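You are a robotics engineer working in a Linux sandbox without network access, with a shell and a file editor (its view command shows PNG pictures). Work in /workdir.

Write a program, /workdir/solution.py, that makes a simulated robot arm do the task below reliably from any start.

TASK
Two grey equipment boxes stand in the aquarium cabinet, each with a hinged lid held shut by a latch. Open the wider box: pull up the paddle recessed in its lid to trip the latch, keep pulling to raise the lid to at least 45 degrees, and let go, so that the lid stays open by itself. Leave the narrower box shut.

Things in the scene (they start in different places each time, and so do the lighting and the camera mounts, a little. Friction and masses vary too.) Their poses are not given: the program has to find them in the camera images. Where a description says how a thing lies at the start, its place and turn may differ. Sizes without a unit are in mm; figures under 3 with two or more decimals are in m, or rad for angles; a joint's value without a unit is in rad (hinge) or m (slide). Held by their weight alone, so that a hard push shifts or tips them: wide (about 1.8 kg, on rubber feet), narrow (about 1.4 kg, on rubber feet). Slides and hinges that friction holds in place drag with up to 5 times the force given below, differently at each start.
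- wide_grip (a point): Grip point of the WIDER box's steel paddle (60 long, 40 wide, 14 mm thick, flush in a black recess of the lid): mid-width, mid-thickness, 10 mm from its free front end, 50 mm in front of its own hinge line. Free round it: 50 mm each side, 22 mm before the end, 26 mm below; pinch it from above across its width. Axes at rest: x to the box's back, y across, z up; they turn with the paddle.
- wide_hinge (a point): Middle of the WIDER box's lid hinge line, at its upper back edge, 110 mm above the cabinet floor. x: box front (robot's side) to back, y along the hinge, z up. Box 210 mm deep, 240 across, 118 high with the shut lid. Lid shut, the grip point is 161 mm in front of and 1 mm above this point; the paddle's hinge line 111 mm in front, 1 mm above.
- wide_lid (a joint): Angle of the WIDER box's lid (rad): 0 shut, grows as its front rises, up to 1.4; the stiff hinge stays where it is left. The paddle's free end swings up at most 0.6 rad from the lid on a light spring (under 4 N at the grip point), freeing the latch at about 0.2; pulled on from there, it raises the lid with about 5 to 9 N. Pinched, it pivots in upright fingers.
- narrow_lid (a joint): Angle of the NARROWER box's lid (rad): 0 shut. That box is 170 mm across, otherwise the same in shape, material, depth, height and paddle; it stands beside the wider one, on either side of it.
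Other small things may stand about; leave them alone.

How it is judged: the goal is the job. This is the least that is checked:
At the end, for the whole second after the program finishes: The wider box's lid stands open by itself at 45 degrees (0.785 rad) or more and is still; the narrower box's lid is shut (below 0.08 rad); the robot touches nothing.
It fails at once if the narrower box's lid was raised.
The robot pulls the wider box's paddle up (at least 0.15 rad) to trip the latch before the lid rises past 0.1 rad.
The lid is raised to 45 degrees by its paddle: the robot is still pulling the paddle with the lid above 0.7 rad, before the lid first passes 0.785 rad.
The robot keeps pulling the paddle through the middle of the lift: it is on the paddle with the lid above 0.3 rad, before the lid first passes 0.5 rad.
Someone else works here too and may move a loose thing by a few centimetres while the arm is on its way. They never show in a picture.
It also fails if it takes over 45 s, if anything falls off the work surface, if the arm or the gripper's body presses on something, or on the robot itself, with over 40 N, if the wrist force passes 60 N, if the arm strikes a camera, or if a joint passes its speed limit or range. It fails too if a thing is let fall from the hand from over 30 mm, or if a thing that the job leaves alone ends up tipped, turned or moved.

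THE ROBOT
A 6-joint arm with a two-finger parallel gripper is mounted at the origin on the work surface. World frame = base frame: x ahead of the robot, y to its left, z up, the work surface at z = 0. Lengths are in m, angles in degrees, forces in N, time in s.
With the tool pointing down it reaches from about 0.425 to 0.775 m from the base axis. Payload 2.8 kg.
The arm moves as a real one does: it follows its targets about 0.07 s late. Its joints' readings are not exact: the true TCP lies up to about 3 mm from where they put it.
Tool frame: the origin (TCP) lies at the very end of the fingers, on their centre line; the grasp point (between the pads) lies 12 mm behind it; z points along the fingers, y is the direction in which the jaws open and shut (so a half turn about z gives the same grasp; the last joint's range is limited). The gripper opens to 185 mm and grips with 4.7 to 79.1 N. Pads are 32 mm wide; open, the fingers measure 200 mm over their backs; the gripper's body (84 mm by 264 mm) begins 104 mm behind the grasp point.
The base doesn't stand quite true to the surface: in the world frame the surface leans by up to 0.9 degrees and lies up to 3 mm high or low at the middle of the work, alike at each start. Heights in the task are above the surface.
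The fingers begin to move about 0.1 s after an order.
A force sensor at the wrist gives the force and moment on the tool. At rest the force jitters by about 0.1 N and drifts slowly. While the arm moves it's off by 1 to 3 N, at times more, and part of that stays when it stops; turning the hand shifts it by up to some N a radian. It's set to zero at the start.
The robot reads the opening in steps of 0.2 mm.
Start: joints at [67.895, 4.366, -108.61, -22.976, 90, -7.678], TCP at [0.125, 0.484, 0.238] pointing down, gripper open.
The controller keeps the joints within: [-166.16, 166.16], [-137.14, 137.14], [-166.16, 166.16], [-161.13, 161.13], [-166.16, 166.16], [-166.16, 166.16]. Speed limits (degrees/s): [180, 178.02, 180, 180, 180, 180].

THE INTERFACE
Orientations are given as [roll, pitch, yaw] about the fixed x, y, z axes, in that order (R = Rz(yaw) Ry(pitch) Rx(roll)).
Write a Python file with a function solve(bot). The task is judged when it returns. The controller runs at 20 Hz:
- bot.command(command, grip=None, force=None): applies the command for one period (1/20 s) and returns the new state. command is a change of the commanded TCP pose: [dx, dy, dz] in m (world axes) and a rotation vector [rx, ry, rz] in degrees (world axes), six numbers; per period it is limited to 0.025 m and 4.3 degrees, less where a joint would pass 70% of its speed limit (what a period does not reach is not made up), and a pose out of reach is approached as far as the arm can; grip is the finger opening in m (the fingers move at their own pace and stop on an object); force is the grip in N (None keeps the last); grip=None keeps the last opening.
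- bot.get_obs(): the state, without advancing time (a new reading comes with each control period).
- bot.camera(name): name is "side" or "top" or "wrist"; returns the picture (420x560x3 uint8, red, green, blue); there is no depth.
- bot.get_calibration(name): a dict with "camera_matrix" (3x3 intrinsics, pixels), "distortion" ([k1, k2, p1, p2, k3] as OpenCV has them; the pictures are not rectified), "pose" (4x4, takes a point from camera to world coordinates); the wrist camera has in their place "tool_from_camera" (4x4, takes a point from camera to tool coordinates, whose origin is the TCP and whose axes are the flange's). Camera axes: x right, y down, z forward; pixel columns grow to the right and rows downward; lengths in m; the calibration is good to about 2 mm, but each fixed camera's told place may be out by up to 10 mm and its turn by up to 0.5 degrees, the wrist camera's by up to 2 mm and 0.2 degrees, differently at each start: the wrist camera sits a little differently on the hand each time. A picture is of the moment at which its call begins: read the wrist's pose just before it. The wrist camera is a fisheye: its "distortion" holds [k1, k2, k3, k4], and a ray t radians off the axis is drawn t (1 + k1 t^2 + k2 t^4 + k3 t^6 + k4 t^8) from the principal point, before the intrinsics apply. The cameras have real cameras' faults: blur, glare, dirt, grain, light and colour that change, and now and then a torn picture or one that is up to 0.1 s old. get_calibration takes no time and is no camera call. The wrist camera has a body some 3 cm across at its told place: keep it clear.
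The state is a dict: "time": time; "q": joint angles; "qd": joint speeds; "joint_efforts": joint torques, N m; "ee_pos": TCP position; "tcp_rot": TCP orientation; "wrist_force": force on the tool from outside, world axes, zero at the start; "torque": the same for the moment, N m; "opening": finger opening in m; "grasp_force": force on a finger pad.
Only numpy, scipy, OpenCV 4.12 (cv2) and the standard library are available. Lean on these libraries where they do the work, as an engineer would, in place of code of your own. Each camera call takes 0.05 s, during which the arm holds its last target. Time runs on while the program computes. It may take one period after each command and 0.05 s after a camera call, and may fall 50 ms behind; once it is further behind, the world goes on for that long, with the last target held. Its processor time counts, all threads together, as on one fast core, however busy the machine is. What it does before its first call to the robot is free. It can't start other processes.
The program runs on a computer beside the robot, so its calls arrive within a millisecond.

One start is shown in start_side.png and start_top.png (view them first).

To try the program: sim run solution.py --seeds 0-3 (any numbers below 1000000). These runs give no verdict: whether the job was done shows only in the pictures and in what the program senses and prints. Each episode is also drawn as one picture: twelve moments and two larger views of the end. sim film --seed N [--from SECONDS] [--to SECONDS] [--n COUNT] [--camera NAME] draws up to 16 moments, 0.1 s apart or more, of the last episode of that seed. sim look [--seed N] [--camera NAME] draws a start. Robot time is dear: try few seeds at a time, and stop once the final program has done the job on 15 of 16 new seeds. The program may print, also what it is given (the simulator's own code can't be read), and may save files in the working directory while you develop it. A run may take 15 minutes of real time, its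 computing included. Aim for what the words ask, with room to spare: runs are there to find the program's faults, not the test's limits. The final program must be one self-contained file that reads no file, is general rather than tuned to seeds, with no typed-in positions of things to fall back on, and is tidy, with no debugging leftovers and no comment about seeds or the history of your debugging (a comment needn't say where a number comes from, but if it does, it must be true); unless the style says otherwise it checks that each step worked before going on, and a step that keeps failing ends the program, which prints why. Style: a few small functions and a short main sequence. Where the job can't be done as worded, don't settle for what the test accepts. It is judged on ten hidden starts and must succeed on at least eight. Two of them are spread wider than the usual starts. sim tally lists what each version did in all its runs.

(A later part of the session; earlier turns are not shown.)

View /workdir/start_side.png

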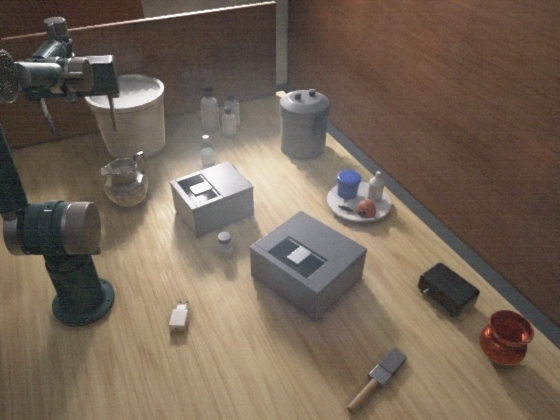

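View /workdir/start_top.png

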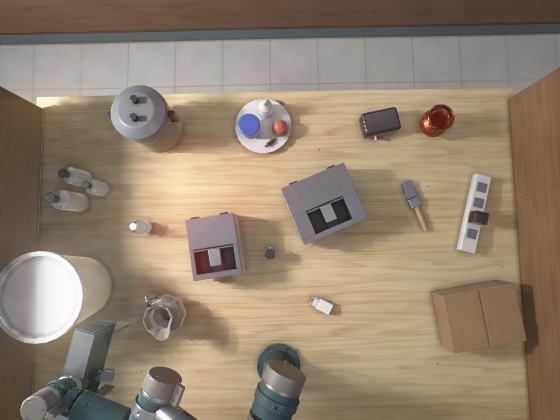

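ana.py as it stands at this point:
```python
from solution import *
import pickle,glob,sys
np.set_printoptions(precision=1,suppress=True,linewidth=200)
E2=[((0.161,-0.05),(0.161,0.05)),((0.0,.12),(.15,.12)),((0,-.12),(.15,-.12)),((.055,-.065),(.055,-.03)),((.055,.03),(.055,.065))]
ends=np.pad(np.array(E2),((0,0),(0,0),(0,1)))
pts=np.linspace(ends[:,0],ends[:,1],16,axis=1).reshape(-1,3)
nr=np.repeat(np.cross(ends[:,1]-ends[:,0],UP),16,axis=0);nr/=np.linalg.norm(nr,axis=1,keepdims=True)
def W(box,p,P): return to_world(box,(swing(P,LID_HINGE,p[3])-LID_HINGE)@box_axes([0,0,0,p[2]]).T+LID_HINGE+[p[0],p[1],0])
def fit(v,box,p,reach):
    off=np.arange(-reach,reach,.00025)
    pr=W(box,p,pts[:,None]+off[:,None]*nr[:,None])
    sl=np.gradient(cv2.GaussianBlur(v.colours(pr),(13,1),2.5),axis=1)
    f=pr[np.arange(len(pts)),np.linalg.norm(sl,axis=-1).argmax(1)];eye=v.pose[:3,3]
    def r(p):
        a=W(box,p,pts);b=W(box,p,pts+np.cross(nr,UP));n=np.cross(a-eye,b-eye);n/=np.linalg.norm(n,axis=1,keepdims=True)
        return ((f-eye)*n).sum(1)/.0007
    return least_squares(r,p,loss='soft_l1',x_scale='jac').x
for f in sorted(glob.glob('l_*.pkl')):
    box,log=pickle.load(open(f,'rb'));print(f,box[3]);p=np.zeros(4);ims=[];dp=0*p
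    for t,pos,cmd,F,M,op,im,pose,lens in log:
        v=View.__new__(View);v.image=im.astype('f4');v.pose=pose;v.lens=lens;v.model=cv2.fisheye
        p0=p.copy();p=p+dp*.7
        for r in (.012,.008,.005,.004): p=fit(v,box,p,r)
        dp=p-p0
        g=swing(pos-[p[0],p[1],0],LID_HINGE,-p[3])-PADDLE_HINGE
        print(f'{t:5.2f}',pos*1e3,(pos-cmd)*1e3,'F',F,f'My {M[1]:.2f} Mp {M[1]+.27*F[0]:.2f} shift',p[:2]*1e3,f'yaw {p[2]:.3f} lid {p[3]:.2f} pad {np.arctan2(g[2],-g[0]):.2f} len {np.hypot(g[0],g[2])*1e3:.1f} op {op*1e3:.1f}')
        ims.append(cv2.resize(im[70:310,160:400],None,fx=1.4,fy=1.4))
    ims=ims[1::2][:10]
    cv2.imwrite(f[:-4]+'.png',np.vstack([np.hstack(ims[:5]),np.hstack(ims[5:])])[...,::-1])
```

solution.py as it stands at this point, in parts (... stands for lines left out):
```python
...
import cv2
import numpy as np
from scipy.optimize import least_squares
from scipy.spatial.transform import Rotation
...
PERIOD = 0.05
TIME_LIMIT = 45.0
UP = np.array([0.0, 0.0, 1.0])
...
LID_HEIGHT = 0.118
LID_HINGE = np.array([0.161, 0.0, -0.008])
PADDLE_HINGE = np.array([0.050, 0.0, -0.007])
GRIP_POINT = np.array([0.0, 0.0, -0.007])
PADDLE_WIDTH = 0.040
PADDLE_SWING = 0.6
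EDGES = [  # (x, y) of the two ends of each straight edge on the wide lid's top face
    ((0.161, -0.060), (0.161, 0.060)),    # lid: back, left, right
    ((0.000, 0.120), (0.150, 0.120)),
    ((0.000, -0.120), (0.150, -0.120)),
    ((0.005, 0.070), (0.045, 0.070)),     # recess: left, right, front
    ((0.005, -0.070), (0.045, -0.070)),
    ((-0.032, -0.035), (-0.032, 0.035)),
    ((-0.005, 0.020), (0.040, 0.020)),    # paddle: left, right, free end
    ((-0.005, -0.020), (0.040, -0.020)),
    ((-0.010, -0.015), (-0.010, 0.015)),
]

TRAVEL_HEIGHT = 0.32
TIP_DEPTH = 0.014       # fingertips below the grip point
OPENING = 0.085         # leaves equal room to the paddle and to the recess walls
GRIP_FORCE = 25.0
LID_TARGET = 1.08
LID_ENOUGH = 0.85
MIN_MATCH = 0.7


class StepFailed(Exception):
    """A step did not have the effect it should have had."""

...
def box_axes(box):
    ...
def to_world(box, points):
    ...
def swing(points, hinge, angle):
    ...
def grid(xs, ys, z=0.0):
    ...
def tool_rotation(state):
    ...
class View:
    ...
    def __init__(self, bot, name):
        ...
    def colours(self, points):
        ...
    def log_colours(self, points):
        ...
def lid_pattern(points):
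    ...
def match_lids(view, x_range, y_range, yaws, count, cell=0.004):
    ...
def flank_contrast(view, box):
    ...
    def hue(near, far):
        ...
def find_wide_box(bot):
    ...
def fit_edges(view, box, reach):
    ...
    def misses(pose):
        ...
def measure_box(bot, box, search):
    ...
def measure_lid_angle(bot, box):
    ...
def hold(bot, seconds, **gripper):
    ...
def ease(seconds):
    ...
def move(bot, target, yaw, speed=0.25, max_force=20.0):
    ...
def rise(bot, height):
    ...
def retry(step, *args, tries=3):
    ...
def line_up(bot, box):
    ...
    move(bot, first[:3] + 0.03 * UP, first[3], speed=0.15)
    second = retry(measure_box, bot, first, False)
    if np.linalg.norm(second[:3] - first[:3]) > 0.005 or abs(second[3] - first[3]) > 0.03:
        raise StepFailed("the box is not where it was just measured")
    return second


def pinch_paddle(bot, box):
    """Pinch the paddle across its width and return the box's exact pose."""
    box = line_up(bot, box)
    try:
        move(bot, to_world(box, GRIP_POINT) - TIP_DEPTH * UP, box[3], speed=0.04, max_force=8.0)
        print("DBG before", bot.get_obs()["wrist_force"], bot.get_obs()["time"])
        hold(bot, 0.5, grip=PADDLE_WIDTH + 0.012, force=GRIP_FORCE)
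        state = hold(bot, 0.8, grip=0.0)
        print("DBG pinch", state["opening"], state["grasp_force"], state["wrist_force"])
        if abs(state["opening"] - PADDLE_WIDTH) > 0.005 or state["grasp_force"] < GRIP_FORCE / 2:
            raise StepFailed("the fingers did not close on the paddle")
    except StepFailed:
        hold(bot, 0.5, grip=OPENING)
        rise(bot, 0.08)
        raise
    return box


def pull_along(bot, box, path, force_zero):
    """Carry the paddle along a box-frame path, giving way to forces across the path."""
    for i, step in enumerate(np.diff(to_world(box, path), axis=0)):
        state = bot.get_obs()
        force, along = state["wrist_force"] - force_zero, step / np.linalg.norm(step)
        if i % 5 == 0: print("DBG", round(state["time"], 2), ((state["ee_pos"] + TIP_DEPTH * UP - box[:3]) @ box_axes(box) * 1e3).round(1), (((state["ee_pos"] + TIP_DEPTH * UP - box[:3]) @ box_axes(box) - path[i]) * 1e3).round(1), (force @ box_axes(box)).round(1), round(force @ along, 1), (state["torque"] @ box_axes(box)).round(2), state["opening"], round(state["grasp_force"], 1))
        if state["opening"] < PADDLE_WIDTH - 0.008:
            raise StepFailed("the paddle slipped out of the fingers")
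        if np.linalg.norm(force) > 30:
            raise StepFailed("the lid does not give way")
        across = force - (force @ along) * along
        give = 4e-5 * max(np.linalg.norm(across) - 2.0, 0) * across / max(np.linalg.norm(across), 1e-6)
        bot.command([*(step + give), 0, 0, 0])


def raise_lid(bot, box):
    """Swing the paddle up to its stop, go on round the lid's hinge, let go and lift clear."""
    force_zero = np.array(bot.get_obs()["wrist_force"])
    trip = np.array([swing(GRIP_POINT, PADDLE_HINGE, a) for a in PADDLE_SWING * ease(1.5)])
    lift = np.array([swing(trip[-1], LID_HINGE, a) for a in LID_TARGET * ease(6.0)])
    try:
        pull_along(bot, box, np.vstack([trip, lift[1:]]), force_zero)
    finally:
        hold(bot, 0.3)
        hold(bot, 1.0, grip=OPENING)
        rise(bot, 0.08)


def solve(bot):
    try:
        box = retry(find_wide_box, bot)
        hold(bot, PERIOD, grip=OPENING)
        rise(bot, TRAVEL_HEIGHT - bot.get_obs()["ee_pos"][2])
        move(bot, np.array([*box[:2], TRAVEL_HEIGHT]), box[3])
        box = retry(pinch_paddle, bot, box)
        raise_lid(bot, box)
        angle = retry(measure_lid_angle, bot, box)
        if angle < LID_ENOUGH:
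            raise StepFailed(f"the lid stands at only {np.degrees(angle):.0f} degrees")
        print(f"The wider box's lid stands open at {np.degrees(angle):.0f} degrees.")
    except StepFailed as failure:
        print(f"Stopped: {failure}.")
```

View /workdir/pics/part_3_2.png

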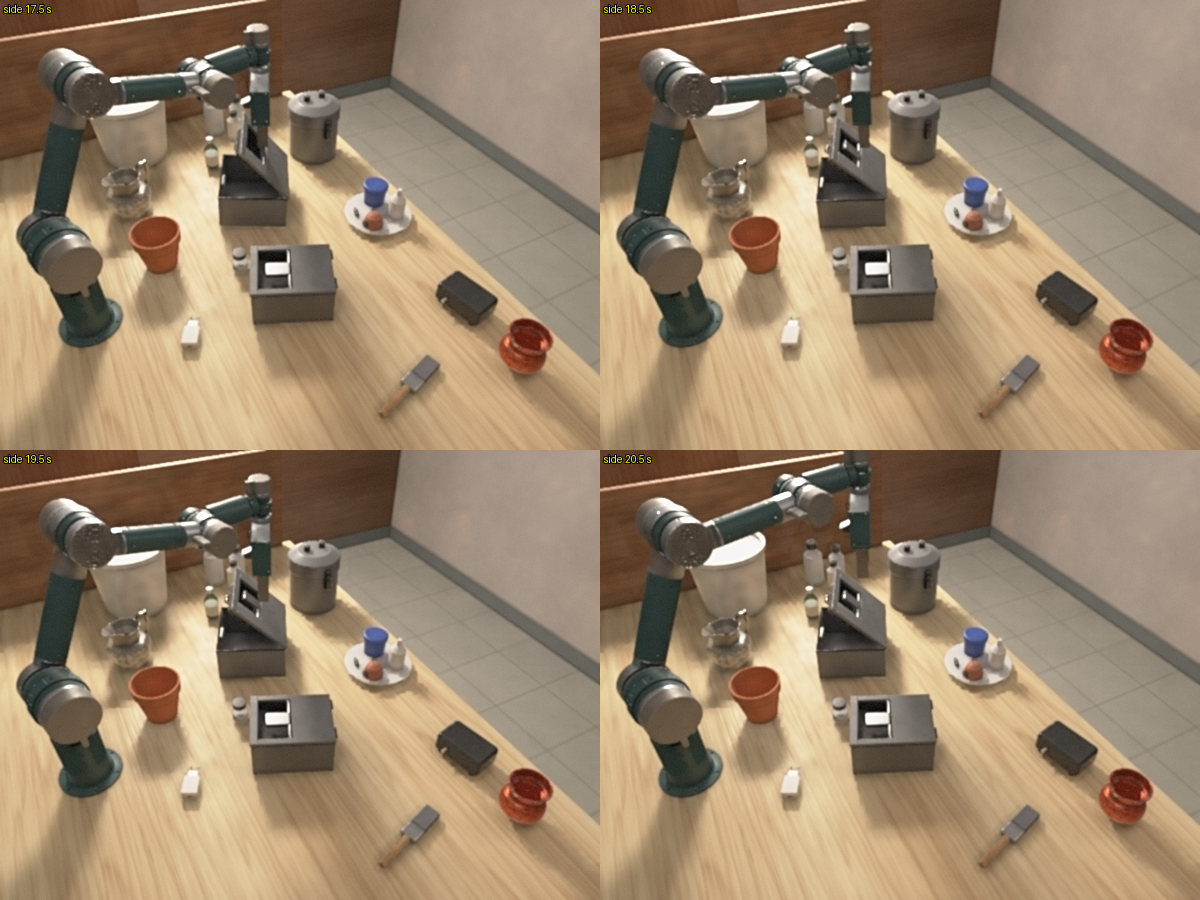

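```bash
cd /workdir; rm -f e_*.pkl l_*; python3 - <<'E'
s=open('solution.py').read()
s=s.replace("GRIP_FORCE = 25.0\nLID_TARGET = 1.08\n","LIGHT_GRIP = 12.0       # the paddle pivots in the fingers\nFIRM_GRIP = 70.0        # the paddle turns with the fingers\nSTROKES = 2\nSTROKE = 0.55           # turn of lid and hand in one stroke\n")
a=s.index("def pinch_paddle");b=s.index("def solve")
s=s[:a]+'''def pinch_paddle(bot, box):
    """Pinch the paddle across its width; return the box's pose and the unloaded wrist force."""
    box = line_up(bot, box)
    try:
        move(bot, to_world(box, GRIP_POINT) - TIP_DEPTH * UP, box[3], speed=0.04, max_force=8.0)
        force_zero = np.array(hold(bot, 0.5, grip=PADDLE_WIDTH + 0.015, force=LIGHT_GRIP)["wrist_force"])
        global TZ; TZ = bot.get_obs()["torque"].copy() # DBG
        state = hold(bot, 0.7, grip=0.0)
        if abs(state["opening"] - PADDLE_WIDTH) > 0.005 or state["grasp_force"] < LIGHT_GRIP / 2:
            raise StepFailed("the fingers did not close on the paddle")
    except StepFailed:
        hold(bot, 0.5, grip=OPENING)
        rise(bot, 0.08)
        raise
    return box, force_zero


def fingertips(box, paddle, lid, lean):
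    """TCP position for given paddle and lid angles, the hand leaning to the box's back by `lean`."""
    grip = swing(swing(GRIP_POINT, PADDLE_HINGE, paddle), LID_HINGE, lid)
    return to_world(box, swing(grip - TIP_DEPTH * UP, grip, lean))


LOG = [] # DBG
def carry(bot, box, force_zero, start, end, grip_force, seconds):
    """Go from one (paddle, lid, lean) to another, giving way to forces that cannot open the lid."""
    hold(bot, 0.3, force=grip_force)
    axis = box_axes(box)[:, 1]
    stages = np.array(start) + np.outer(ease(seconds), np.subtract(end, start))
    for i, (now, then) in enumerate(zip(stages, stages[1:])):
        state = bot.get_obs()
        if i % 10 == 0 or i == len(stages) - 2: v = View(bot, "wrist"); R = box_axes(box); LOG.append((state["time"], now, (state["ee_pos"] - fingertips(box, *now)) @ R, (state["wrist_force"] - force_zero) @ R, (state["torque"] - TZ) @ R, state, v.image.astype("u1"), v.pose, v.lens)) # DBG
        force = state["wrist_force"] - force_zero
        if state["opening"] < PADDLE_WIDTH - 0.008:
            raise StepFailed("the paddle slipped out of the fingers")
        if np.linalg.norm(force) > 30:
            raise StepFailed("the lid does not give way")
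        here = fingertips(box, *now)
        hinge = swing(PADDLE_HINGE, LID_HINGE, now[1]) if start[1] == end[1] else LID_HINGE
        along = np.cross(axis, here - to_world(box, hinge))
        across = force - along * (force @ along) / (along @ along)
        give = COMPLIANCE * across * max(0, 1 - DEAD_BAND / max(np.linalg.norm(across), 1e-6))
        bot.command([*(fingertips(box, *then) - here + give), *(axis * np.degrees(then[2] - now[2]))])


def raise_lid(bot, box, force_zero):
    """Trip the latch and raise the lid in strokes, never letting go in between."""
    lean = -STROKE / 2 - 2.4 * (np.hypot(box[0], box[1]) - 0.53)
    stage = (0, 0, 0)
    for lid in STROKE * np.arange(STROKES):
        wound_back = (PADDLE_SWING, lid, lean)
        carry(bot, box, force_zero, stage, wound_back, LIGHT_GRIP, 2.0)
        stage = (PADDLE_SWING, lid + STROKE, lean + STROKE)
        carry(bot, box, force_zero, wound_back, stage, FIRM_GRIP, 3.5)


def let_go(bot, box):
    """Release the paddle and lift the hand clear of the lid."""
    hold(bot, 0.4, force=LIGHT_GRIP)
    state = hold(bot, 1.0, grip=OPENING)
    move(bot, state["ee_pos"] + 0.07 * UP, box[3], speed=0.06)
    import pickle; v = View(bot, "wrist"); pickle.dump((box, LOG, (v.image, v.pose, v.lens)), open(f"l_{int(box[0]*1000)}_{int(box[1]*1000)}.pkl", "wb")); LOG.clear() # DBG


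'''+s[b:]
s=s.replace('''        box = retry(pinch_paddle, bot, box)
        raise_lid(bot, box)
''','''        box, force_zero = retry(pinch_paddle, bot, box)
        try:
            raise_lid(bot, box, force_zero)
        finally:
            let_go(bot, box)
''')
s=s.replace("LID_ENOUGH","COMPLIANCE = 4e-5       # m per period and newton\nDEAD_BAND = 2.0\nLID_ENOUGH",1)
s='\n'.join(l for l in s.split('\n') if 'DBG edges' not in l and 'e_{int' not in l)
open('solution.py','w').write(s)
a=open('ana.py').read()
a=a[:a.index("for f in sorted")]+'''
def mk(im,pose,lens):
    v=View.__new__(View);v.image=im.astype('f4');v.pose=pose;v.lens=lens;v.model=cv2.fisheye;return v
def backedge(v,box,lid):
    c=swing(np.array([.163,0,0]),LID_HINGE,lid);xs=np.arange(-.03,.06,.00025)
    o=[]
    for ys in ((-.11,-.095),(-.04,.04),(.095,.11)):
        C=cv2.GaussianBlur(v.colours(to_world(box,grid(xs+c[0],np.linspace(*ys,20),c[2]))).mean(1)[None],(13,1),2.5)[0]
        o.append(xs[np.linalg.norm(np.gradient(C,axis=0),axis=1).argmax()]*1e3)
    return np.array(o)
for f in sys.argv[1:] or sorted(glob.glob('l_*.pkl')):
    box,log,last=pickle.load(open(f,'rb'));print(f,box[3]);ims=[]
    for t,now,err,F,M,st,im,pose,lens in log:
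        v=mk(im,pose,lens)
        lev=(tool_rotation(st).as_matrix()[:,2]*.225)@box_axes(box)
        print(f'{t:5.2f} {now[0]:.2f} {now[1]:.2f} {now[2]:5.2f}',err*1e3,'F',F,f'Mp {(M-np.cross(lev,F))[1]:.2f} back',backedge(v,box,now[1]),f'op {st["opening"]*1e3:.1f} g {st["grasp_force"]:.0f}',st['q'].round(0))
        ims.append(cv2.resize(im[70:310,160:400],None,fx=1.4,fy=1.4))
    print('final',backedge(mk(*last),box,1.1))
    ims=ims[2::3][:9]+[cv2.resize(last[0][70:310,160:400].astype('u1'),None,fx=1.4,fy=1.4)]
    ims+=[ims[0]*0]*(10-len(ims))
    cv2.imwrite(f[:-4]+'.png',np.vstack([np.hstack(ims[:5]),np.hstack(ims[5:])])[...,::-1])
'''
open('ana.py','w').write(a)
E
sim run solution.py --seeds 1-2; python3 ana.py
```

```text
seed 1: ran (28.72 s, 0.42 s of it while the program computed)
  peaks (forces smoothed over 0.04 s; joint_speed as a share of its limit): {'wrist_N': 14.2, 'joint_speed': 0.31}
  printed:
    DBG match 0.9212776
    DBG match 0.8909187
    DBG contrasts [np.float32(0.6536987), np.float32(0.014574051)]
    DBG match 0.87743396
    DBG lid 0.84 0.5057013516191403
    Stopped: the lid stands at only 48 degrees.
seed 2: ran (27.66 s, 0.46 s of it while the program computed)
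  peaks (forces smoothed over 0.04 s; joint_speed as a share of its limit): {'wrist_N': 14.76, 'joint_speed': 0.31}
  printed:
    DBG match 0.91084915
    DBG match 0.903817
    DBG contrasts [np.float32(0.6368563), np.float32(0.024496078)]
    DBG match 0.815565
    DBG lid 0.78 0.6246957678070237
    Stopped: the lid stands at only 45 degrees.
seed 1 drawn, picture: /workdir/pics/film_9_1.png
seed 2 drawn, picture: /workdir/pics/film_9_2.png
2 run
l_521_283.pkl -0.4407711876352012
 9.46 0.00 0.00  0.00 [-0.2 -0.8 -1.7] F [-4.6  3.1 -0.5] Mp 0.09 back [-0.5 -1.5 -2.5] op 40.0 g 12 [  22.   30. -105.  -46.   90.   47.]
10.01 0.09 0.00 -0.06 [-0.6 -1.2 -5.8] F [-1.1  7.5 -4.6] Mp 0.23 back [-0.2 -1.2 -2.2] op 40.0 g 12 [  23.   30. -107.  -49.   88.   48.]
10.56 0.28 0.00 -0.20 [-1.3 -1.1 -7.1] F [-1.5  3.1 -5.7] Mp 0.48 back [ 0.  -1.  -2.2] op 40.0 g 12 [  26.   30. -112.  -58.   82.   51.]
11.11 0.48 0.00 -0.34 [-0.8 -0.8 -3.2] F [-0.6 -1.5 -7.1] Mp 0.58 back [-0.7 -1.5 -2.5] op 40.0 g 12 [  28.   31. -116.  -67.   75.   52.]
11.66 0.60 0.00 -0.43 [-1.3  0.7 -3. ] F [ 0.1 -4.8 -8.1] Mp 0.76 back [-1.5 -2.  -2.5] op 40.0 g 12 [  30.   32. -118.  -74.   70.   53.]
11.76 0.60 0.00 -0.43 [-1.3  0.7 -3. ] F [ 0.3 -4.7 -8.5] Mp 0.82 back [-1.5 -2.  -2.5] op 40.0 g 12 [  30.   32. -118.  -75.   70.   53.]
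12.16 0.60 0.00 -0.43 [-1.1  0.7 -2.7] F [-0.7 -4.2 -9.3] Mp 0.94 back [-1.5 -2.  -2.5] op 39.6 g 70 [  30.   32. -118.  -75.   70.   53.]
12.71 0.60 0.03 -0.40 [-2.7  0.2 -6.1] F [  3.8   0.9 -10.7] Mp 0.77 back [-3.5 -4.  -4.5] op 39.6 g 70 [  30.   32. -118.  -73.   71.   53.]
13.26 0.60 0.10 -0.32 [-1.3  0.6 -4.5] F [ -4.9   0.4 -10.1] Mp 0.87 back [-1.2 -1.5 -2. ] op 39.6 g 70 [  28.   29. -114.  -65.   75.   52.]
13.81 0.60 0.21 -0.22 [-1.   0.8 -4.5] F [ -3.3   1.6 -10. ] Mp 0.75 back [-0.5 -0.7 -1. ] op 39.6 g 70 [  26.   26. -109.  -53.   80.   50.]
14.36 0.60 0.32 -0.11 [-1.2  0.6 -4.9] F [-4.8  0.1 -9.4] Mp 0.62 back [ 0.5  0.  -0.5] op 39.6 g 70 [  23.   25. -102.  -41.   85.   48.]
14.91 0.60 0.43 -0.00 [-0.   0.6 -0.8] F [ -2.5   0.9 -10. ] Mp 0.25 back [20.8  1.5  0.8] op 39.6 g 70 [ 20.  25. -93. -29.  89.  45.]
15.46 0.60 0.51  0.08 [-0.1  0.9 -2.2] F [-5.5 -0.8 -8.3] Mp 0.21 back [ 1.3 -0.5  0.5] op 39.6 g 70 [ 18.  26. -86. -19.  93.  43.]
16.01 0.60 0.55  0.12 [ 0.6  0.9 -2.2] F [-5.1 -0.9 -8.2] Mp 0.17 back [2.3 0.8 1.3] op 39.6 g 70 [ 17.  27. -82. -14.  94.  42.]
16.11 0.60 0.55  0.12 [ 0.9  0.9 -2. ] F [-5.  -0.8 -8.3] Mp 0.09 back [2.5 1.  1.3] op 39.6 g 70 [ 17.  27. -81. -13.  95.  42.]
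16.51 0.60 0.55  0.12 [ 1.1  1.1 -1.7] F [-5.5 -1.7 -5.5] Mp 0.14 back [29.8 -0.2  0.5] op 40.0 g 12 [ 17.  27. -81. -13.  95.  42.]
17.06 0.60 0.55  0.04 [ 2.6  1.  -1.3] F [-7.3  1.  -3.2] Mp 0.23 back [ 1.5 21.8  1. ] op 40.0 g 12 [ 18.  26. -85. -18.  93.  43.]
17.61 0.60 0.55 -0.13 [ 2.9  1.1 -1.2] F [-5.7  0.2 -2.3] Mp 0.48 back [ 1.3 21.5  0.8] op 40.0 g 12 [ 21.  24. -94. -32.  86.  46.]
18.16 0.60 0.55 -0.32 [ 2.5  0.9 -0.5] F [ -0.8   3.5 -11. ] Mp 0.67 back [0.8 0.8 0.8] op 40.0 g 12 [  24.   24. -104.  -48.   77.   48.]
18.71 0.60 0.55 -0.42 [3.5 1.2 0.7] F [-6.7 -2.7 -0.7] Mp 0.81 back [0.3 0.3 0.8] op 40.0 g 12 [  27.   25. -109.  -59.   71.   49.]
18.81 0.60 0.55 -0.43 [3.4 1.2 0.6] F [-6.8 -2.8 -1. ] Mp 0.84 back [0.8 0.5 0. ] op 40.0 g 12 [  27.   25. -109.  -59.   71.   49.]
19.21 0.60 0.55 -0.43 [3.4 1.2 0.7] F [-6.8 -1.9 -2. ] Mp 0.83 back [1.  0.8 0.3] op 39.6 g 70 [  27.   25. -109.  -60.   71.   49.]
19.76 0.60 0.58 -0.40 [ 0.5  1.  -2.4] F [ 5.6  5.  -4.2] Mp 0.22 back [0.3 0.  0.3] op 39.6 g 70 [  26.   24. -108.  -57.   72.   49.]
20.31 0.60 0.65 -0.32 [-1.9  1.2 -6.3] F [-4.9  0.3 -6.4] Mp 0.59 back [0.3 0.5 0. ] op 39.6 g 70 [  24.   24. -104.  -50.   76.   48.]
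20.86 0.60 0.76 -0.22 [-1.7  0.7 -4.4] F [  0.4   2.2 -13.7] Mp 0.30 back [0.5 0.  0.5] op 39.6 g 70 [ 22.  24. -96. -39.  80.  46.]
21.41 0.60 0.87 -0.11 [-1.1  0.7 -4.2] F [-5.1 -1.  -8.4] Mp 0.39 back [ 1.5 25.3  1.3] op 39.6 g 70 [ 19.  25. -87. -27.  85.  44.]
21.96 0.60 0.98 -0.00 [-0.5  0.8 -4.7] F [-5.  -0.6 -7.7] Mp 0.25 back [ 3.3 38.3  2.8] op 39.6 g 70 [ 16.  28. -76. -15.  89.  41.]
22.51 0.60 1.06  0.08 [ 0.9  0.8 -4.8] F [-5.2 -0.3 -6.2] Mp -0.08 back [ 5.3 52.3  5.5] op 39.6 g 70 [ 14.  32. -67.  -5.  93.  39.]
23.06 0.60 1.10  0.12 [ 2.5  0.9 -4.9] F [-5.2 -1.2 -3.1] Mp -0.27 back [ 7.3 53.   7. ] op 39.6 g 70 [ 13.  34. -61.   0.  94.  38.]
23.16 0.60 1.10  0.12 [ 3.   0.9 -4.8] F [-5.1 -1.3 -2.6] Mp -0.27 back [ 7.5 53.5  7.5] op 39.6 g 70 [ 13.  34. -61.   1.  94.  38.]
final [49.  46.8 -0.7]
l_572_-236.pkl 0.7643262713417639
10.52 0.00 0.00  0.00 [-0.5  0.2 -1.4] F [ 0.3 -2.4 -1.5] Mp -0.05 back [-2.2 -1.7 -1.5] op 40.0 g 12 [-29.  33. -99. -43.  90. -72.]
11.07 0.09 0.00 -0.07 [-0.8  0.3 -4.5] F [ 0.7 -5.7 -4.5] Mp 0.23 back [-2.2 -1.7 -1.5] op 40.0 g 12 [ -30.   33. -101.  -44.   93.  -74.]
11.62 0.28 0.00 -0.23 [-1.3  0.2 -4.6] F [-0.5 -1.7 -6.3] Mp 0.28 back [-2.5 -1.7 -1.7] op 40.0 g 12 [ -34.   32. -104.  -48.  102.  -77.]
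12.17 0.48 0.00 -0.39 [-1.8  0.1 -4.4] F [-1.   0.3 -7.4] Mp 0.60 back [-2.7 -2.2 -2. ] op 40.0 g 12 [ -37.   31. -107.  -51.  111.  -80.]
12.72 0.60 0.00 -0.49 [-0.7 -0.1 -1.9] F [-1.7  4.7 -8. ] Mp 0.68 back [-3.2 -3.  -2.5] op 40.0 g 12 [ -39.   31. -108.  -53.  117.  -82.]
12.82 0.60 0.00 -0.49 [-0.5 -0.1 -1.5] F [-1.1  4.8 -8.5] Mp 0.72 back [-3.5 -3.  -2.5] op 40.0 g 12 [ -40.   31. -109.  -53.  118.  -83.]
13.22 0.60 0.00 -0.49 [-0.4 -0.1 -1.3] F [ -1.2   3.5 -10.4] Mp 0.82 back [-3.5 -3.  -2.7] op 39.6 g 70 [ -40.   31. -109.  -53.  118.  -83.]
13.77 0.60 0.03 -0.46 [-2.2  0.5 -4.1] F [  0.   -0.8 -13.4] Mp 0.92 back [-5.  -4.5 -4.5] op 39.6 g 70 [ -39.   31. -108.  -52.  117.  -82.]
14.32 0.60 0.10 -0.39 [-0.6 -0.  -3.1] F [ -4.2  -0.2 -12.8] Mp 0.90 back [-2.  -2.5 -2.7] op 39.6 g 70 [ -37.   29. -106.  -48.  112.  -80.]
14.87 0.60 0.21 -0.28 [-0.5  0.1 -3.3] F [ -4.1  -0.5 -12.3] Mp 0.74 back [-2.7 -1.7 -2. ] op 39.6 g 70 [ -34.   28. -102.  -43.  107.  -77.]
15.42 0.60 0.32 -0.17 [-0.7  0.2 -3.5] F [ -3.7   0.2 -11.7] Mp 0.65 back [-2.2 -1.5 -1.5] op 39.6 g 70 [-31.  27. -97. -36. 100. -74.]
15.97 0.60 0.43 -0.06 [ 0.3  0.2 -1.1] F [ -2.8   2.3 -11.7] Mp 0.37 back [-0.5 -0.7 -0.7] op 39.6 g 70 [-27.  27. -91. -29.  94. -71.]
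16.52 0.60 0.51  0.02 [ 0.7 -0.2 -3.2] F [ -3.9   0.4 -11.8] Mp 0.24 back [1.  1.  0.8] op 39.6 g 70 [-25.  28. -85. -23.  89. -68.]
17.07 0.60 0.55  0.06 [ 2.2 -0.1 -3.1] F [ -3.7  -0.1 -11.8] Mp 0.19 back [2.3 2.5 2.5] op 39.6 g 70 [-23.  29. -82. -20.  87. -67.]
17.17 0.60 0.55  0.06 [ 2.4 -0.1 -3. ] F [ -3.7   0.  -11.1] Mp 0.19 back [2.5 2.8 2.5] op 39.6 g 70 [-23.  29. -82. -19.  87. -67.]
17.57 0.60 0.55  0.06 [ 2.7 -0.1 -2.8] F [-4.   2.  -7.7] Mp 0.16 back [1.8 1.5 1.8] op 40.0 g 12 [-23.  29. -82. -19.  87. -67.]
18.12 0.60 0.55 -0.02 [ 3.9 -0.6 -2.5] F [-5.9 -1.2 -2.8] Mp 0.29 back [2.5 2.3 2. ] op 40.0 g 12 [-24.  28. -84. -22.  90. -68.]
18.67 0.60 0.55 -0.20 [ 3.7 -0.6 -2.5] F [-7.   0.8 -1.6] Mp 0.45 back [2.3 2.  1.8] op 40.0 g 12 [-28.  26. -91. -30.  99. -72.]
19.22 0.60 0.55 -0.38 [ 3.4 -0.6 -2.5] F [-7.8  1.9 -0.5] Mp 0.63 back [1.3 1.5 1.3] op 40.0 g 12 [-32.  25. -97. -37. 110. -75.]
19.77 0.60 0.55 -0.49 [ 3.3 -0.1 -1.8] F [-2.9 -6.  -9.6] Mp 0.56 back [1. 1. 1.] op 40.0 g 12 [ -35.   25. -101.  -41.  117.  -78.]
19.87 0.60 0.55 -0.49 [ 3.  -0.1 -1.8] F [ -2.   -5.2 -10.6] Mp 0.62 back [1.5 1.3 1.5] op 40.0 g 12 [ -35.   25. -101.  -41.  117.  -78.]
20.27 0.60 0.55 -0.49 [ 3.2 -0.3 -1.8] F [-3.7 -2.4 -3.6] Mp 0.60 back [1. 1. 1.] op 39.6 g 70 [ -36.   25. -101.  -42.  118.  -78.]
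20.82 0.60 0.58 -0.46 [ 0.7 -0.4 -5. ] F [-2.9 -0.1  7. ] Mp 0.18 back [0.8 1.5 1. ] op 39.6 g 70 [ -35.   25. -100.  -41.  117.  -78.]
21.37 0.60 0.65 -0.39 [-1.7  0.6 -9.8] F [ -3.1   0.1 -12.5] Mp 0.51 back [2.3 2.5 2.3] op 39.6 g 70 [-33.  25. -97. -37. 112. -75.]
21.92 0.60 0.76 -0.28 [ 2.7 -0.4 -4.6] F [ -2.8   2.  -13.4] Mp 0.40 back [4.  5.  4.3] op 39.6 g 70 [-29.  25. -91. -32. 106. -72.]
22.47 0.60 0.87 -0.17 [ 3.5 -1.  -7.9] F [ -4.1  -0.5 -11.8] Mp 0.37 back [9.3 9.3 9.5] op 39.6 g 70 [-25.  27. -84. -25. 100. -69.]
23.02 0.60 0.98 -0.06 [ 5.4 -1.  -9.2] F [-3.4  0.3 -8.9] Mp -0.04 back [14.8 14.8 14.3] op 39.6 g 70 [-22.  29. -77. -18.  94. -65.]
23.57 0.60 1.06  0.02 [ 6.4 -1.  -9.9] F [-3.2  1.1 -4.7] Mp -0.66 back [18.3 18.3 18.5] op 39.6 g 70 [-19.  32. -70. -11.  90. -63.]
24.12 0.60 1.10  0.06 [  7.  -1. -10.] F [-2.6  0.7 -1.9] Mp -0.89 back [20.  19.8 20. ] op 39.6 g 70 [-17.  33. -66.  -8.  87. -61.]
24.22 0.60 1.10  0.06 [ 7.2 -1.  -9.9] F [-2.4  1.  -1.1] Mp -0.88 back [20.  19.8 20. ] op 39.6 g 70 [-17.  33. -66.  -8.  87. -61.]
final [3.  3.5 3.3]
```

```bash
cd /workdir; rm -f l_*; python3 - <<'E'
s=open('solution.py').read()
a=s.index("LOG = []");b=s.index("def solve")
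s=s[:a]+'''LOG = [] # DBG
def rec(bot, box, force_zero, now): # DBG
    state = bot.get_obs(); v = View(bot, "wrist"); R = box_axes(box); LOG.append((state["time"], now, (state["ee_pos"] - fingertips(box, *now)) @ R, (state["wrist_force"] - force_zero) @ R, (state["torque"] - TZ) @ R, state, v.image.astype("u1"), v.pose, v.lens)) # DBG
def carry(bot, box, force_zero, start, end, seconds, pull=None):
    """Go from one (paddle, lid, lean) to another while holding the paddle.

    The hand's place yields until it exerts the force `pull` (box frame); without
    one it yields only in the directions in which the paddle cannot swing.
    """
    axes = box_axes(box)
    stages = np.array(start) + np.outer(ease(seconds), np.subtract(end, start))
    for i, (now, then) in enumerate(zip(stages, stages[1:])):
        if i % 10 == 0 or i == len(stages) - 2: rec(bot, box, force_zero, now) # DBG
        state = bot.get_obs()
        force = (state["wrist_force"] - force_zero) @ axes
        if state["opening"] < PADDLE_WIDTH - 0.008:
            raise StepFailed("the paddle slipped out of the fingers")
        if np.linalg.norm(force) > 30:
            raise StepFailed("the lid does not give way")
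        if pull is None:
            free = swing(UP, 0, now[0] + now[1])
            excess = force - (force @ free) * free
        else:
            excess = force + pull
        step = fingertips(box, *then) - fingertips(box, *now) + COMPLIANCE * axes @ excess
        bot.command([*step, *(axes[:, 1] * np.degrees(then[2] - now[2]))])


def held_lid_angle(bot, box):
    """The lid angle that follows from where the fingers hold the paddle at its stop."""
    state = bot.get_obs()
    grip = (state["ee_pos"] - tool_rotation(state).apply(TIP_DEPTH * UP) - box[:3]) @ box_axes(box)
    now, shut = grip - LID_HINGE, swing(GRIP_POINT, PADDLE_HINGE, PADDLE_SWING) - LID_HINGE
    return np.arctan2(now[2], -now[0]) - np.arctan2(shut[2], -shut[0])


def raise_lid(bot, box, force_zero):
    """Trip the latch and raise the lid in strokes, never letting go in between."""
    lean = -STROKE / 2 - 2.4 * (np.hypot(box[0], box[1]) - 0.53)
    paddle, lid, last_lean = 0, 0, 0
    for _ in range(3):
        turn = min(STROKE, LID_TARGET - lid)
        wound_back = (PADDLE_SWING, lid, lean + STROKE - turn)
        hold(bot, 0.3, force=LIGHT_GRIP)
        carry(bot, box, force_zero, (paddle, lid, last_lean), wound_back, 2.0)
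        hold(bot, 0.3, force=FIRM_GRIP)
        carry(bot, box, force_zero, wound_back, np.add(wound_back, (0, turn, turn)), 7 * turn, PULL)
        paddle, lid, last_lean = PADDLE_SWING, held_lid_angle(bot, box), lean + STROKE
        print("DBG held", lid)
        if lid > LID_TARGET - 0.12:
            global LAST; LAST = force_zero, (paddle, lid, last_lean) # DBG
            return
    raise StepFailed("the lid does not follow the hand")


def let_go(bot, box):
    """Release the paddle and lift the hand clear of the lid."""
    hold(bot, 0.4, force=LIGHT_GRIP)
    rec(bot, box, *LAST) # DBG
    state = hold(bot, 1.0, grip=OPENING)
    rec(bot, box, *LAST) # DBG
    move(bot, state["ee_pos"] + 0.07 * UP, box[3], speed=0.08)
    hold(bot, 1.0, grip=0.185)
    rec(bot, box, *LAST) # DBG
    import pickle; pickle.dump((box, LOG), open(f"l_{int(box[0]*1000)}_{int(box[1]*1000)}.pkl", "wb")); LOG.clear() # DBG


'''+s[b:]
s=s.replace("STROKES = 2\nSTROKE = 0.55 ","PULL = np.array([-1.0, 0.0, 8.0])\nLID_TARGET = 1.1\nSTROKE = 0.60 ").replace("4e-5","6e-5").replace("DEAD_BAND = 2.0\n","").replace("FIRM_GRIP = 70.0","FIRM_GRIP = 78.0")
open('solution.py','w').write(s)
a=open('ana.py').read()
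a=a[:a.index("for f in sys")]+'''
def lidang(v,box,lid):
    A=np.arange(max(-.1,lid-.45),lid+.2,.005)
    P=np.vstack([grid(np.array([.055]),np.linspace(*y,10))[0] for y in ((-.062,-.05),(.05,.062))])
    C=v.log_colours(np.array([to_world(box,swing(P,LID_HINGE,a)) for a in A])).mean((1,2))
    return A[np.gradient(cv2.GaussianBlur(C[None],(7,1),1.2)[0]).argmax()]
for f in sys.argv[1:] or sorted(glob.glob('l_*.pkl')):
    box,log=pickle.load(open(f,'rb'));print(f,box[3]);ims=[]
    for t,now,err,F,M,st,im,pose,lens in log:
        v=mk(im,pose,lens)
        lev=(tool_rotation(st).as_matrix()[:,2]*.225)@box_axes(box)
        print(f'{t:5.2f} {now[0]:.2f} {now[1]:.2f} {now[2]:5.2f}',err*1e3,'F',F,f'Mp {(M-np.cross(lev,F))[1]:.2f} back',backedge(v,box,now[1]),f'lid {lidang(v,box,now[1]):.2f} g {st["grasp_force"]:.0f}',st['q'].round(0))
        ims.append(cv2.resize(im[70:310,160:400],None,fx=1.4,fy=1.4))
    ims=[ims[int(i)] for i in np.linspace(2,len(ims)-4,7)]+ims[-3:]
    cv2.imwrite(f[:-4]+'.png',np.vstack([np.hstack(ims[:5]),np.hstack(ims[5:])])[...,::-1])
'''
open('ana.py','w').write(a)
E
sim run solution.py --seeds 1-2; python3 ana.py
```

```text
seed 1: ran (30.92 s, 0.47 s of it while the program computed)
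  peaks (forces smoothed over 0.04 s; joint_speed as a share of its limit): {'wrist_N': 15.85, 'joint_speed': 0.31}
  printed:
    DBG match 0.9212776
    DBG match 0.8909187
    DBG contrasts [np.float32(0.6536987), np.float32(0.014574051)]
    DBG match 0.87743396
    DBG held 0.5203574750448798
    DBG held 1.0157787602913102
    DBG lid 0.96 0.78759969990801
    The wider box's lid stands open at 55 degrees.
seed 2: ran (29.76 s, 0.46 s of it while the program computed)
  peaks (forces smoothed over 0.04 s; joint_speed as a share of its limit): {'wrist_N': 17.03, 'joint_speed': 0.31}
  printed:
    DBG match 0.91084915
    DBG match 0.903817
    DBG contrasts [np.float32(0.6368563), np.float32(0.024496078)]
    DBG match 0.815565
    DBG held 0.5248699799528409
    DBG held 1.0166092595007665
    DBG lid 0.96 0.6420181390660826
    The wider box's lid stands open at 55 degrees.
seed 1 drawn, picture: /workdir/pics/film_11_1.png
seed 2 drawn, picture: /workdir/pics/film_11_2.png
2 run
l_521_283.pkl -0.4407711876352012
 9.46 0.00 0.00  0.00 [-0.2 -0.8 -1.7] F [-4.6  3.1 -0.5] Mp 0.09 back [-0.5 -1.5 -2.5] lid 0.14 g 12 [  22.   30. -105.  -46.   90.   47.]
10.01 0.09 0.00 -0.06 [-0.7 -0.8 -5.6] F [-1.   4.  -4.2] Mp 0.23 back [-0.2 -1.5 -2.5] lid 0.12 g 12 [  23.   30. -107.  -49.   88.   49.]
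10.56 0.28 0.00 -0.21 [-1.  -0.5 -4.3] F [ 0.  -0.8 -6. ] Mp 0.47 back [-0.2 -1.  -2.2] lid -0.01 g 12 [  26.   30. -112.  -58.   81.   51.]
11.11 0.48 0.00 -0.36 [-0.4 -0.2 -2.1] F [-2.2 -1.1 -6.3] Mp 0.61 back [-0.7 -1.5 -2.5] lid -0.03 g 12 [  29.   31. -116.  -69.   74.   52.]
11.66 0.60 0.00 -0.45 [-0.4 -0.2 -2.8] F [-1.   1.4 -7.8] Mp 0.79 back [-1.  -1.7 -2.2] lid -0.02 g 12 [  31.   33. -119.  -77.   69.   53.]
11.76 0.60 0.00 -0.45 [-0.2 -0.2 -2.6] F [-2.4  1.2 -7.2] Mp 0.93 back [-1.  -2.  -2.5] lid -0.01 g 12 [  31.   33. -119.  -77.   69.   53.]
12.16 0.60 0.00 -0.45 [-0.2 -0.2 -2.7] F [-4.5  1.7 -8.7] Mp 1.09 back [-1.  -2.  -2.5] lid -0.01 g 78 [  31.   33. -119.  -77.   69.   53.]
12.71 0.60 0.02 -0.43 [-1.4 -0.7 -5.7] F [ 4.5 -1.9 -7.2] Mp 0.65 back [-2.2 -3.  -3.7] lid -0.04 g 78 [  31.   33. -118.  -75.   69.   53.]
13.26 0.60 0.08 -0.37 [-2.  -0.2 -5.5] F [ -2.9  -1.3 -10.2] Mp 0.87 back [-2.5 -2.7 -3.2] lid 0.01 g 78 [  29.   30. -116.  -69.   72.   52.]
13.81 0.60 0.17 -0.28 [-2.5 -0.1 -6.6] F [ -0.3   0.5 -10.5] Mp 0.73 back [-2.  -2.7 -3.2] lid 0.09 g 78 [  27.   27. -112.  -60.   77.   51.]
14.36 0.60 0.27 -0.18 [-3.8 -0.2 -8.7] F [ -0.8  -0.  -10.5] Mp 0.57 back [-2.  -2.7 -3.5] lid 0.17 g 78 [  25.   25. -107.  -49.   81.   49.]
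14.91 0.60 0.37 -0.08 [-5.1 -0.4 -9.2] F [-0.8  0.5 -9.7] Mp 0.14 back [-1.7 -2.5 -3.5] lid 0.26 g 78 [  22.   24. -100.  -38.   86.   47.]
15.46 0.60 0.47  0.02 [-5.6 -0.5 -7.6] F [ -0.7  -0.3 -10.8] Mp 0.10 back [-2.  -2.5 -3.5] lid 0.36 g 78 [ 20.  25. -93. -28.  90.  45.]
16.01 0.60 0.55  0.09 [-7.1 -0.3 -9.2] F [-1.5 -0.9 -7. ] Mp -0.31 back [-1.5 -3.2 -3.5] lid 0.42 g 78 [ 18.  26. -86. -19.  93.  43.]
16.56 0.60 0.59  0.14 [-7.7 -0.4 -8.9] F [ 2.8  2.2 -8.8] Mp -0.71 back [-1.7 -3.5 -3.2] lid 0.46 g 78 [ 17.  27. -82. -13.  95.  42.]
16.86 0.60 0.60  0.15 [-7.7 -0.2 -8.9] F [-0.2 -1.3 -6.1] Mp -0.77 back [-1.7 -3.7 -3.2] lid 0.47 g 78 [ 17.  28. -80. -12.  95.  42.]
17.26 0.60 0.52  0.15 [-0.1  0.  -0.3] F [-0.7 -1.8 -4.1] Mp -0.30 back [-1.5 -3.  -2.7] lid 0.47 g 12 [ 17.  28. -80. -11.  96.  42.]
17.81 0.60 0.52  0.06 [ 0.5 -0.3 -0.3] F [-7.4 -0.7 -0.3] Mp 0.16 back [-0.7 -2.5 -2.5] lid 0.50 g 12 [ 17.  26. -84. -17.  94.  43.]
18.36 0.60 0.52 -0.12 [ 0.6 -0.3 -0.5] F [-5.9 -0.5 -2.4] Mp 0.38 back [18.3 -1.5 -2.5] lid 0.50 g 12 [ 21.  24. -94. -32.  86.  46.]
18.91 0.60 0.52 -0.31 [ 0.2 -0.6  0.1] F [ -0.7   3.4 -11.4] Mp 0.58 back [-1.2 -2.  -2.7] lid 0.51 g 12 [  24.   23. -104.  -48.   78.   48.]
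19.46 0.60 0.52 -0.42 [ 1.2 -0.3  1.1] F [-6.3 -0.8 -1.9] Mp 0.81 back [-1.2 -2.  -2.5] lid 0.32 g 12 [  27.   24. -110.  -59.   72.   50.]
19.56 0.60 0.52 -0.43 [ 1.2 -0.2  1.1] F [-6.8 -1.6 -1.5] Mp 0.79 back [-1.7 -2.2 -3. ] lid 0.34 g 12 [  27.   24. -110.  -60.   71.   50.]
19.96 0.60 0.52 -0.43 [ 1.2 -0.3  1.1] F [-6.3 -0.3 -2.6] Mp 0.84 back [-1.5 -2.  -2.7] lid 0.35 g 78 [  27.   25. -110.  -60.   71.   50.]
20.51 0.60 0.55 -0.40 [-1.7 -1.4 -1.4] F [ 2.7 -2.6 -5.3] Mp 0.30 back [-2.5 -3.  -3.7] lid 0.30 g 78 [  27.   24. -109.  -58.   71.   50.]
21.06 0.60 0.61 -0.34 [-2.3 -1.4 -1.4] F [  0.4  -0.2 -12.6] Mp 0.52 back [-3.5 -3.2 -3.7] lid 0.38 g 78 [  25.   23. -106.  -52.   75.   49.]
21.61 0.60 0.70 -0.25 [-3.9 -1.5 -2.9] F [  0.6   1.8 -13.8] Mp 0.31 back [-3.7 -3.7 -3.7] lid 0.44 g 78 [  23.   23. -100.  -43.   79.   47.]
22.16 0.60 0.80 -0.15 [-4.5 -1.8 -2.5] F [ -1.5  -0.2 -12. ] Mp 0.22 back [-3.7 -4.  -4.5] lid 0.54 g 78 [ 20.  23. -92. -32.  83.  45.]
22.71 0.60 0.91 -0.05 [-7.1 -1.8 -4.4] F [ -2.5   1.1 -11. ] Mp 0.08 back [32.  28.  -4.2] lid 0.61 g 78 [ 18.  25. -84. -22.  88.  43.]
23.26 0.60 1.00  0.05 [-9.6 -1.7 -5.5] F [ -2.7   1.4 -10.7] Mp -0.15 back [-3.7 38.3 -4.7] lid 0.66 g 78 [ 15.  28. -75. -11.  91.  41.]
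23.81 0.60 1.07  0.11 [-11.   -1.7  -5.7] F [-2.3  1.3 -7.1] Mp -0.55 back [-3.7  0.  -4.5] lid 0.67 g 78 [ 14.  31. -67.  -3.  94.  39.]
24.36 0.60 1.10  0.15 [-11.7  -1.6  -5.6] F [-0.1  0.5 -8.7] Mp -0.81 back [-4.2  2.5 -4. ] lid 0.90 g 78 [ 13.  33. -62.   1.  95.  38.]
24.46 0.60 1.10  0.15 [-11.6  -1.6  -5.6] F [ 0.2  0.  -8.2] Mp -0.81 back [-4.2 -4.  -4. ] lid 0.90 g 78 [ 13.  33. -62.   2.  95.  38.]
24.96 0.60 1.02  0.15 [ 0.3 -1.5 -1.3] F [-1.4 -2.4 -4.6] Mp -0.28 back [-3.5  3.3 -4.2] lid 0.89 g 12 [ 13.  33. -62.   2.  95.  38.]
26.01 0.60 1.02  0.15 [ 0.2 -0.8 -0.7] F [ 0.  -0.  -0.2] Mp -0.20 back [-3.7  3.3 -4.2] lid 0.89 g 0 [ 13.  33. -62.   2.  95.  38.]
28.36 0.60 1.02  0.15 [-0.1 -1.1 69. ] F [-0.1 -0.1 -0. ] Mp -0.01 back [-4.  30.5 -4. ] lid 0.81 g 0 [ 15.  27. -62.   1.  90.  41.]
l_572_-236.pkl 0.7643280545808542
10.57 0.00 0.00  0.00 [-0.6  0.2 -1.5] F [ 0.3 -2.  -1.5] Mp -0.03 back [-2.2 -1.7 -1.5] lid 0.12 g 12 [-29.  33. -99. -43.  90. -72.]
11.12 0.09 0.00 -0.07 [-0.9  0.2 -4.4] F [ 0.5 -1.9 -5.1] Mp 0.30 back [-2.2 -1.7 -1.5] lid 0.08 g 12 [ -30.   33. -101.  -44.   93.  -74.]
11.68 0.28 0.00 -0.24 [-1.   0.  -3.7] F [-0.6  0.2 -6.5] Mp 0.34 back [-2.2 -1.7 -1.5] lid -0.03 g 12 [ -34.   32. -104.  -48.  102.  -77.]
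12.22 0.48 0.00 -0.41 [-1.1  0.1 -3.7] F [-2.1  1.3 -6.4] Mp 0.68 back [-2.7 -2.2 -2. ] lid -0.05 g 12 [ -38.   31. -107.  -52.  112.  -81.]
12.78 0.60 0.00 -0.51 [ 0.4  0.  -1.2] F [-6.4  2.9 -5.4] Mp 0.77 back [-3.5 -3.2 -2.7] lid -0.03 g 12 [ -40.   31. -109.  -54.  119.  -83.]
12.88 0.60 0.00 -0.51 [ 0.3  0.1 -1.4] F [-5.   1.4 -6.3] Mp 0.80 back [-3.5 -3.  -2.7] lid -0.03 g 12 [ -40.   31. -109.  -54.  119.  -83.]
13.28 0.60 0.00 -0.52 [ 0.5  0.  -1.2] F [-7.7  1.9 -4.2] Mp 0.74 back [-3.5 -3.2 -2.7] lid -0.02 g 78 [ -40.   31. -109.  -54.  119.  -83.]
13.82 0.60 0.02 -0.49 [-0.7  1.3 -4.3] F [ 4.7 -2.  -8.6] Mp 0.49 back [-4.2 -3.7 -3.5] lid -0.04 g 78 [ -40.   31. -109.  -53.  119.  -83.]
14.38 0.60 0.08 -0.43 [-1.   0.6 -5.6] F [ -1.9   2.7 -12.9] Mp 0.86 back [-4.2 -3.7 -3.7] lid -0.04 g 78 [ -38.   30. -107.  -50.  115.  -81.]
14.93 0.60 0.17 -0.35 [-1.6  0.3 -7.8] F [ -1.   -0.2 -12.9] Mp 0.67 back [-3.2 -3.5 -3.5] lid 0.03 g 78 [ -36.   29. -104.  -47.  110.  -79.]
15.47 0.60 0.27 -0.25 [ -3.    0.2 -10.3] F [ -1.8   0.3 -10.7] Mp 0.31 back [-4.5 -3.2 -3.5] lid 0.15 g 78 [ -33.   27. -101.  -41.  105.  -77.]
16.02 0.60 0.37 -0.14 [ -4.6   0.2 -11.3] F [-1.2 -0.6 -8.9] Mp -0.11 back [-4.  -3.2 -3.2] lid 0.23 g 78 [-30.  27. -96. -35.  99. -74.]
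16.57 0.60 0.47 -0.05 [ -5.5   0.2 -10.7] F [-2.1  2.6 -8.2] Mp -0.16 back [-4.5 -3.5 -3.5] lid 0.33 g 78 [-27.  27. -91. -29.  93. -71.]
17.12 0.60 0.55  0.03 [ -6.8   0.2 -11.2] F [-0.3 -1.1 -7. ] Mp -0.58 back [-3.7 -3.  -3. ] lid 0.40 g 78 [-25.  28. -86. -23.  89. -69.]
17.68 0.60 0.59  0.08 [ -7.1   0.2 -10.5] F [ 1.3 -1.6 -8.1] Mp -0.80 back [-2.7 -3.  -2.7] lid 0.44 g 78 [-23.  29. -83. -19.  86. -67.]
17.98 0.60 0.60  0.08 [ -7.1   0.1 -10.4] F [ 0.5  1.2 -6.8] Mp -0.80 back [-2.5 -2.7 -2.7] lid 0.45 g 78 [-23.  29. -82. -19.  86. -67.]
18.38 0.60 0.52  0.08 [ 0.9  0.1 -1.3] F [ 0.1  3.1 -3.6] Mp -0.26 back [-2.2 -2.2 -2.5] lid 0.43 g 12 [-23.  29. -82. -18.  86. -67.]
18.93 0.60 0.52  0.00 [ 1.   0.4 -1.2] F [-7.7  3.2  0.5] Mp 0.29 back [-2.  -2.2 -2.2] lid 0.49 g 12 [-24.  28. -84. -22.  89. -68.]
19.48 0.60 0.52 -0.18 [ 0.7  0.5 -1.2] F [-6.3  0.2 -3. ] Mp 0.38 back [1.  1.3 1. ] lid 0.51 g 12 [-28.  26. -91. -29.  98. -72.]
20.02 0.60 0.52 -0.38 [ 0.3  0.5 -1. ] F [-7.2  1.6 -1.9] Mp 0.62 back [-3.5 -2.7 -3. ] lid 0.48 g 12 [-33.  25. -98. -37. 109. -76.]
20.57 0.60 0.52 -0.49 [1.4 0.6 0.5] F [-8.5  3.4 -0.1] Mp 0.70 back [-3.7 -3.7 -3.5] lid 0.48 g 12 [ -36.   25. -101.  -42.  117.  -78.]
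20.68 0.60 0.52 -0.49 [1.5 0.4 0.5] F [-10.4   7.8   4.4] Mp 0.81 back [-4.  -3.  -3.7] lid 0.49 g 12 [ -36.   25. -102.  -42.  118.  -79.]
21.07 0.60 0.52 -0.50 [1.2 0.5 0.4] F [-9.2  3.8  3.8] Mp 0.69 back [-4.  -3.  -3.7] lid 0.48 g 78 [ -36.   25. -102.  -42.  118.  -79.]
21.62 0.60 0.54 -0.47 [-1.3  1.7 -2. ] F [ 3.  -1.5 -9.5] Mp 0.26 back [-4.2 -3.7 -4. ] lid 0.48 g 78 [ -36.   25. -101.  -41.  117.  -79.]
22.18 0.60 0.61 -0.41 [-2.2  1.1 -3.6] F [ -2.3   2.3 -13.7] Mp 0.68 back [-4.2 -3.2 -3.7] lid 0.52 g 78 [-34.  25. -98. -38. 113. -77.]
22.73 0.60 0.69 -0.32 [-3.7  1.5 -5.5] F [ -1.8  -0.1 -14. ] Mp 0.50 back [-3.7 -2.7 -3.2] lid 0.59 g 78 [-31.  24. -95. -34. 108. -74.]
23.27 0.60 0.79 -0.22 [-5.6  1.7 -7.9] F [ -3.8   1.2 -10.1] Mp 0.22 back [-2.  -2.2 -1.7] lid 0.67 g 78 [-28.  25. -90. -29. 103. -71.]
23.82 0.60 0.90 -0.12 [-8.1  1.7 -8.7] F [-3.3 -1.9 -6.7] Mp -0.24 back [-2.2 -1.5 -2. ] lid 0.77 g 78 [-25.  26. -84. -23.  97. -68.]
24.38 0.60 0.99 -0.02 [-10.3   1.7  -8.1] F [-1.3 -1.8 -7.7] Mp -0.57 back [-2.5 -2.7 -2.2] lid 0.85 g 78 [-22.  28. -77. -16.  92. -65.]
24.93 0.60 1.06  0.05 [-11.2   1.7  -7.5] F [ 0.6 -1.3 -9.5] Mp -0.86 back [-2.7 -2.2 -2.7] lid 0.91 g 78 [-19.  30. -71. -10.  88. -63.]
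25.48 0.60 1.10  0.08 [-11.3   1.7  -7.1] F [ 1.2 -0.7 -9.2] Mp -0.99 back [-2.2  4.  -2.5] lid 0.95 g 78 [-18.  32. -68.  -7.  86. -62.]
25.62 0.60 1.10  0.08 [-11.3   1.7  -7.1] F [ 1.  -0.7 -9.1] Mp -1.07 back [-2.5  4.  -2.2] lid 0.94 g 78 [-18.  32. -67.  -7.  86. -62.]
26.12 0.60 1.02  0.08 [ 0.7  1.7 -2.8] F [-0.6  3.  -4.5] Mp -0.15 back [-2.5  4.8 -2. ] lid 0.96 g 12 [-18.  32. -67.  -7.  86. -62.]
27.18 0.60 1.02  0.08 [ 1.2  1.5 -2.3] F [ 0.1 -0.2 -0.2] Mp -0.08 back [-2.2  4.  -1.7] lid 0.95 g 0 [-18.  32. -67.  -7.  86. -62.]
29.52 0.60 1.02  0.08 [ 1.   1.5 67.6] F [ 0.  -0.2 -0.3] Mp 0.01 back [-2.5 -2.  -2.2] lid 0.95 g 0 [-20.  29. -60.   2.  90. -64.]
```

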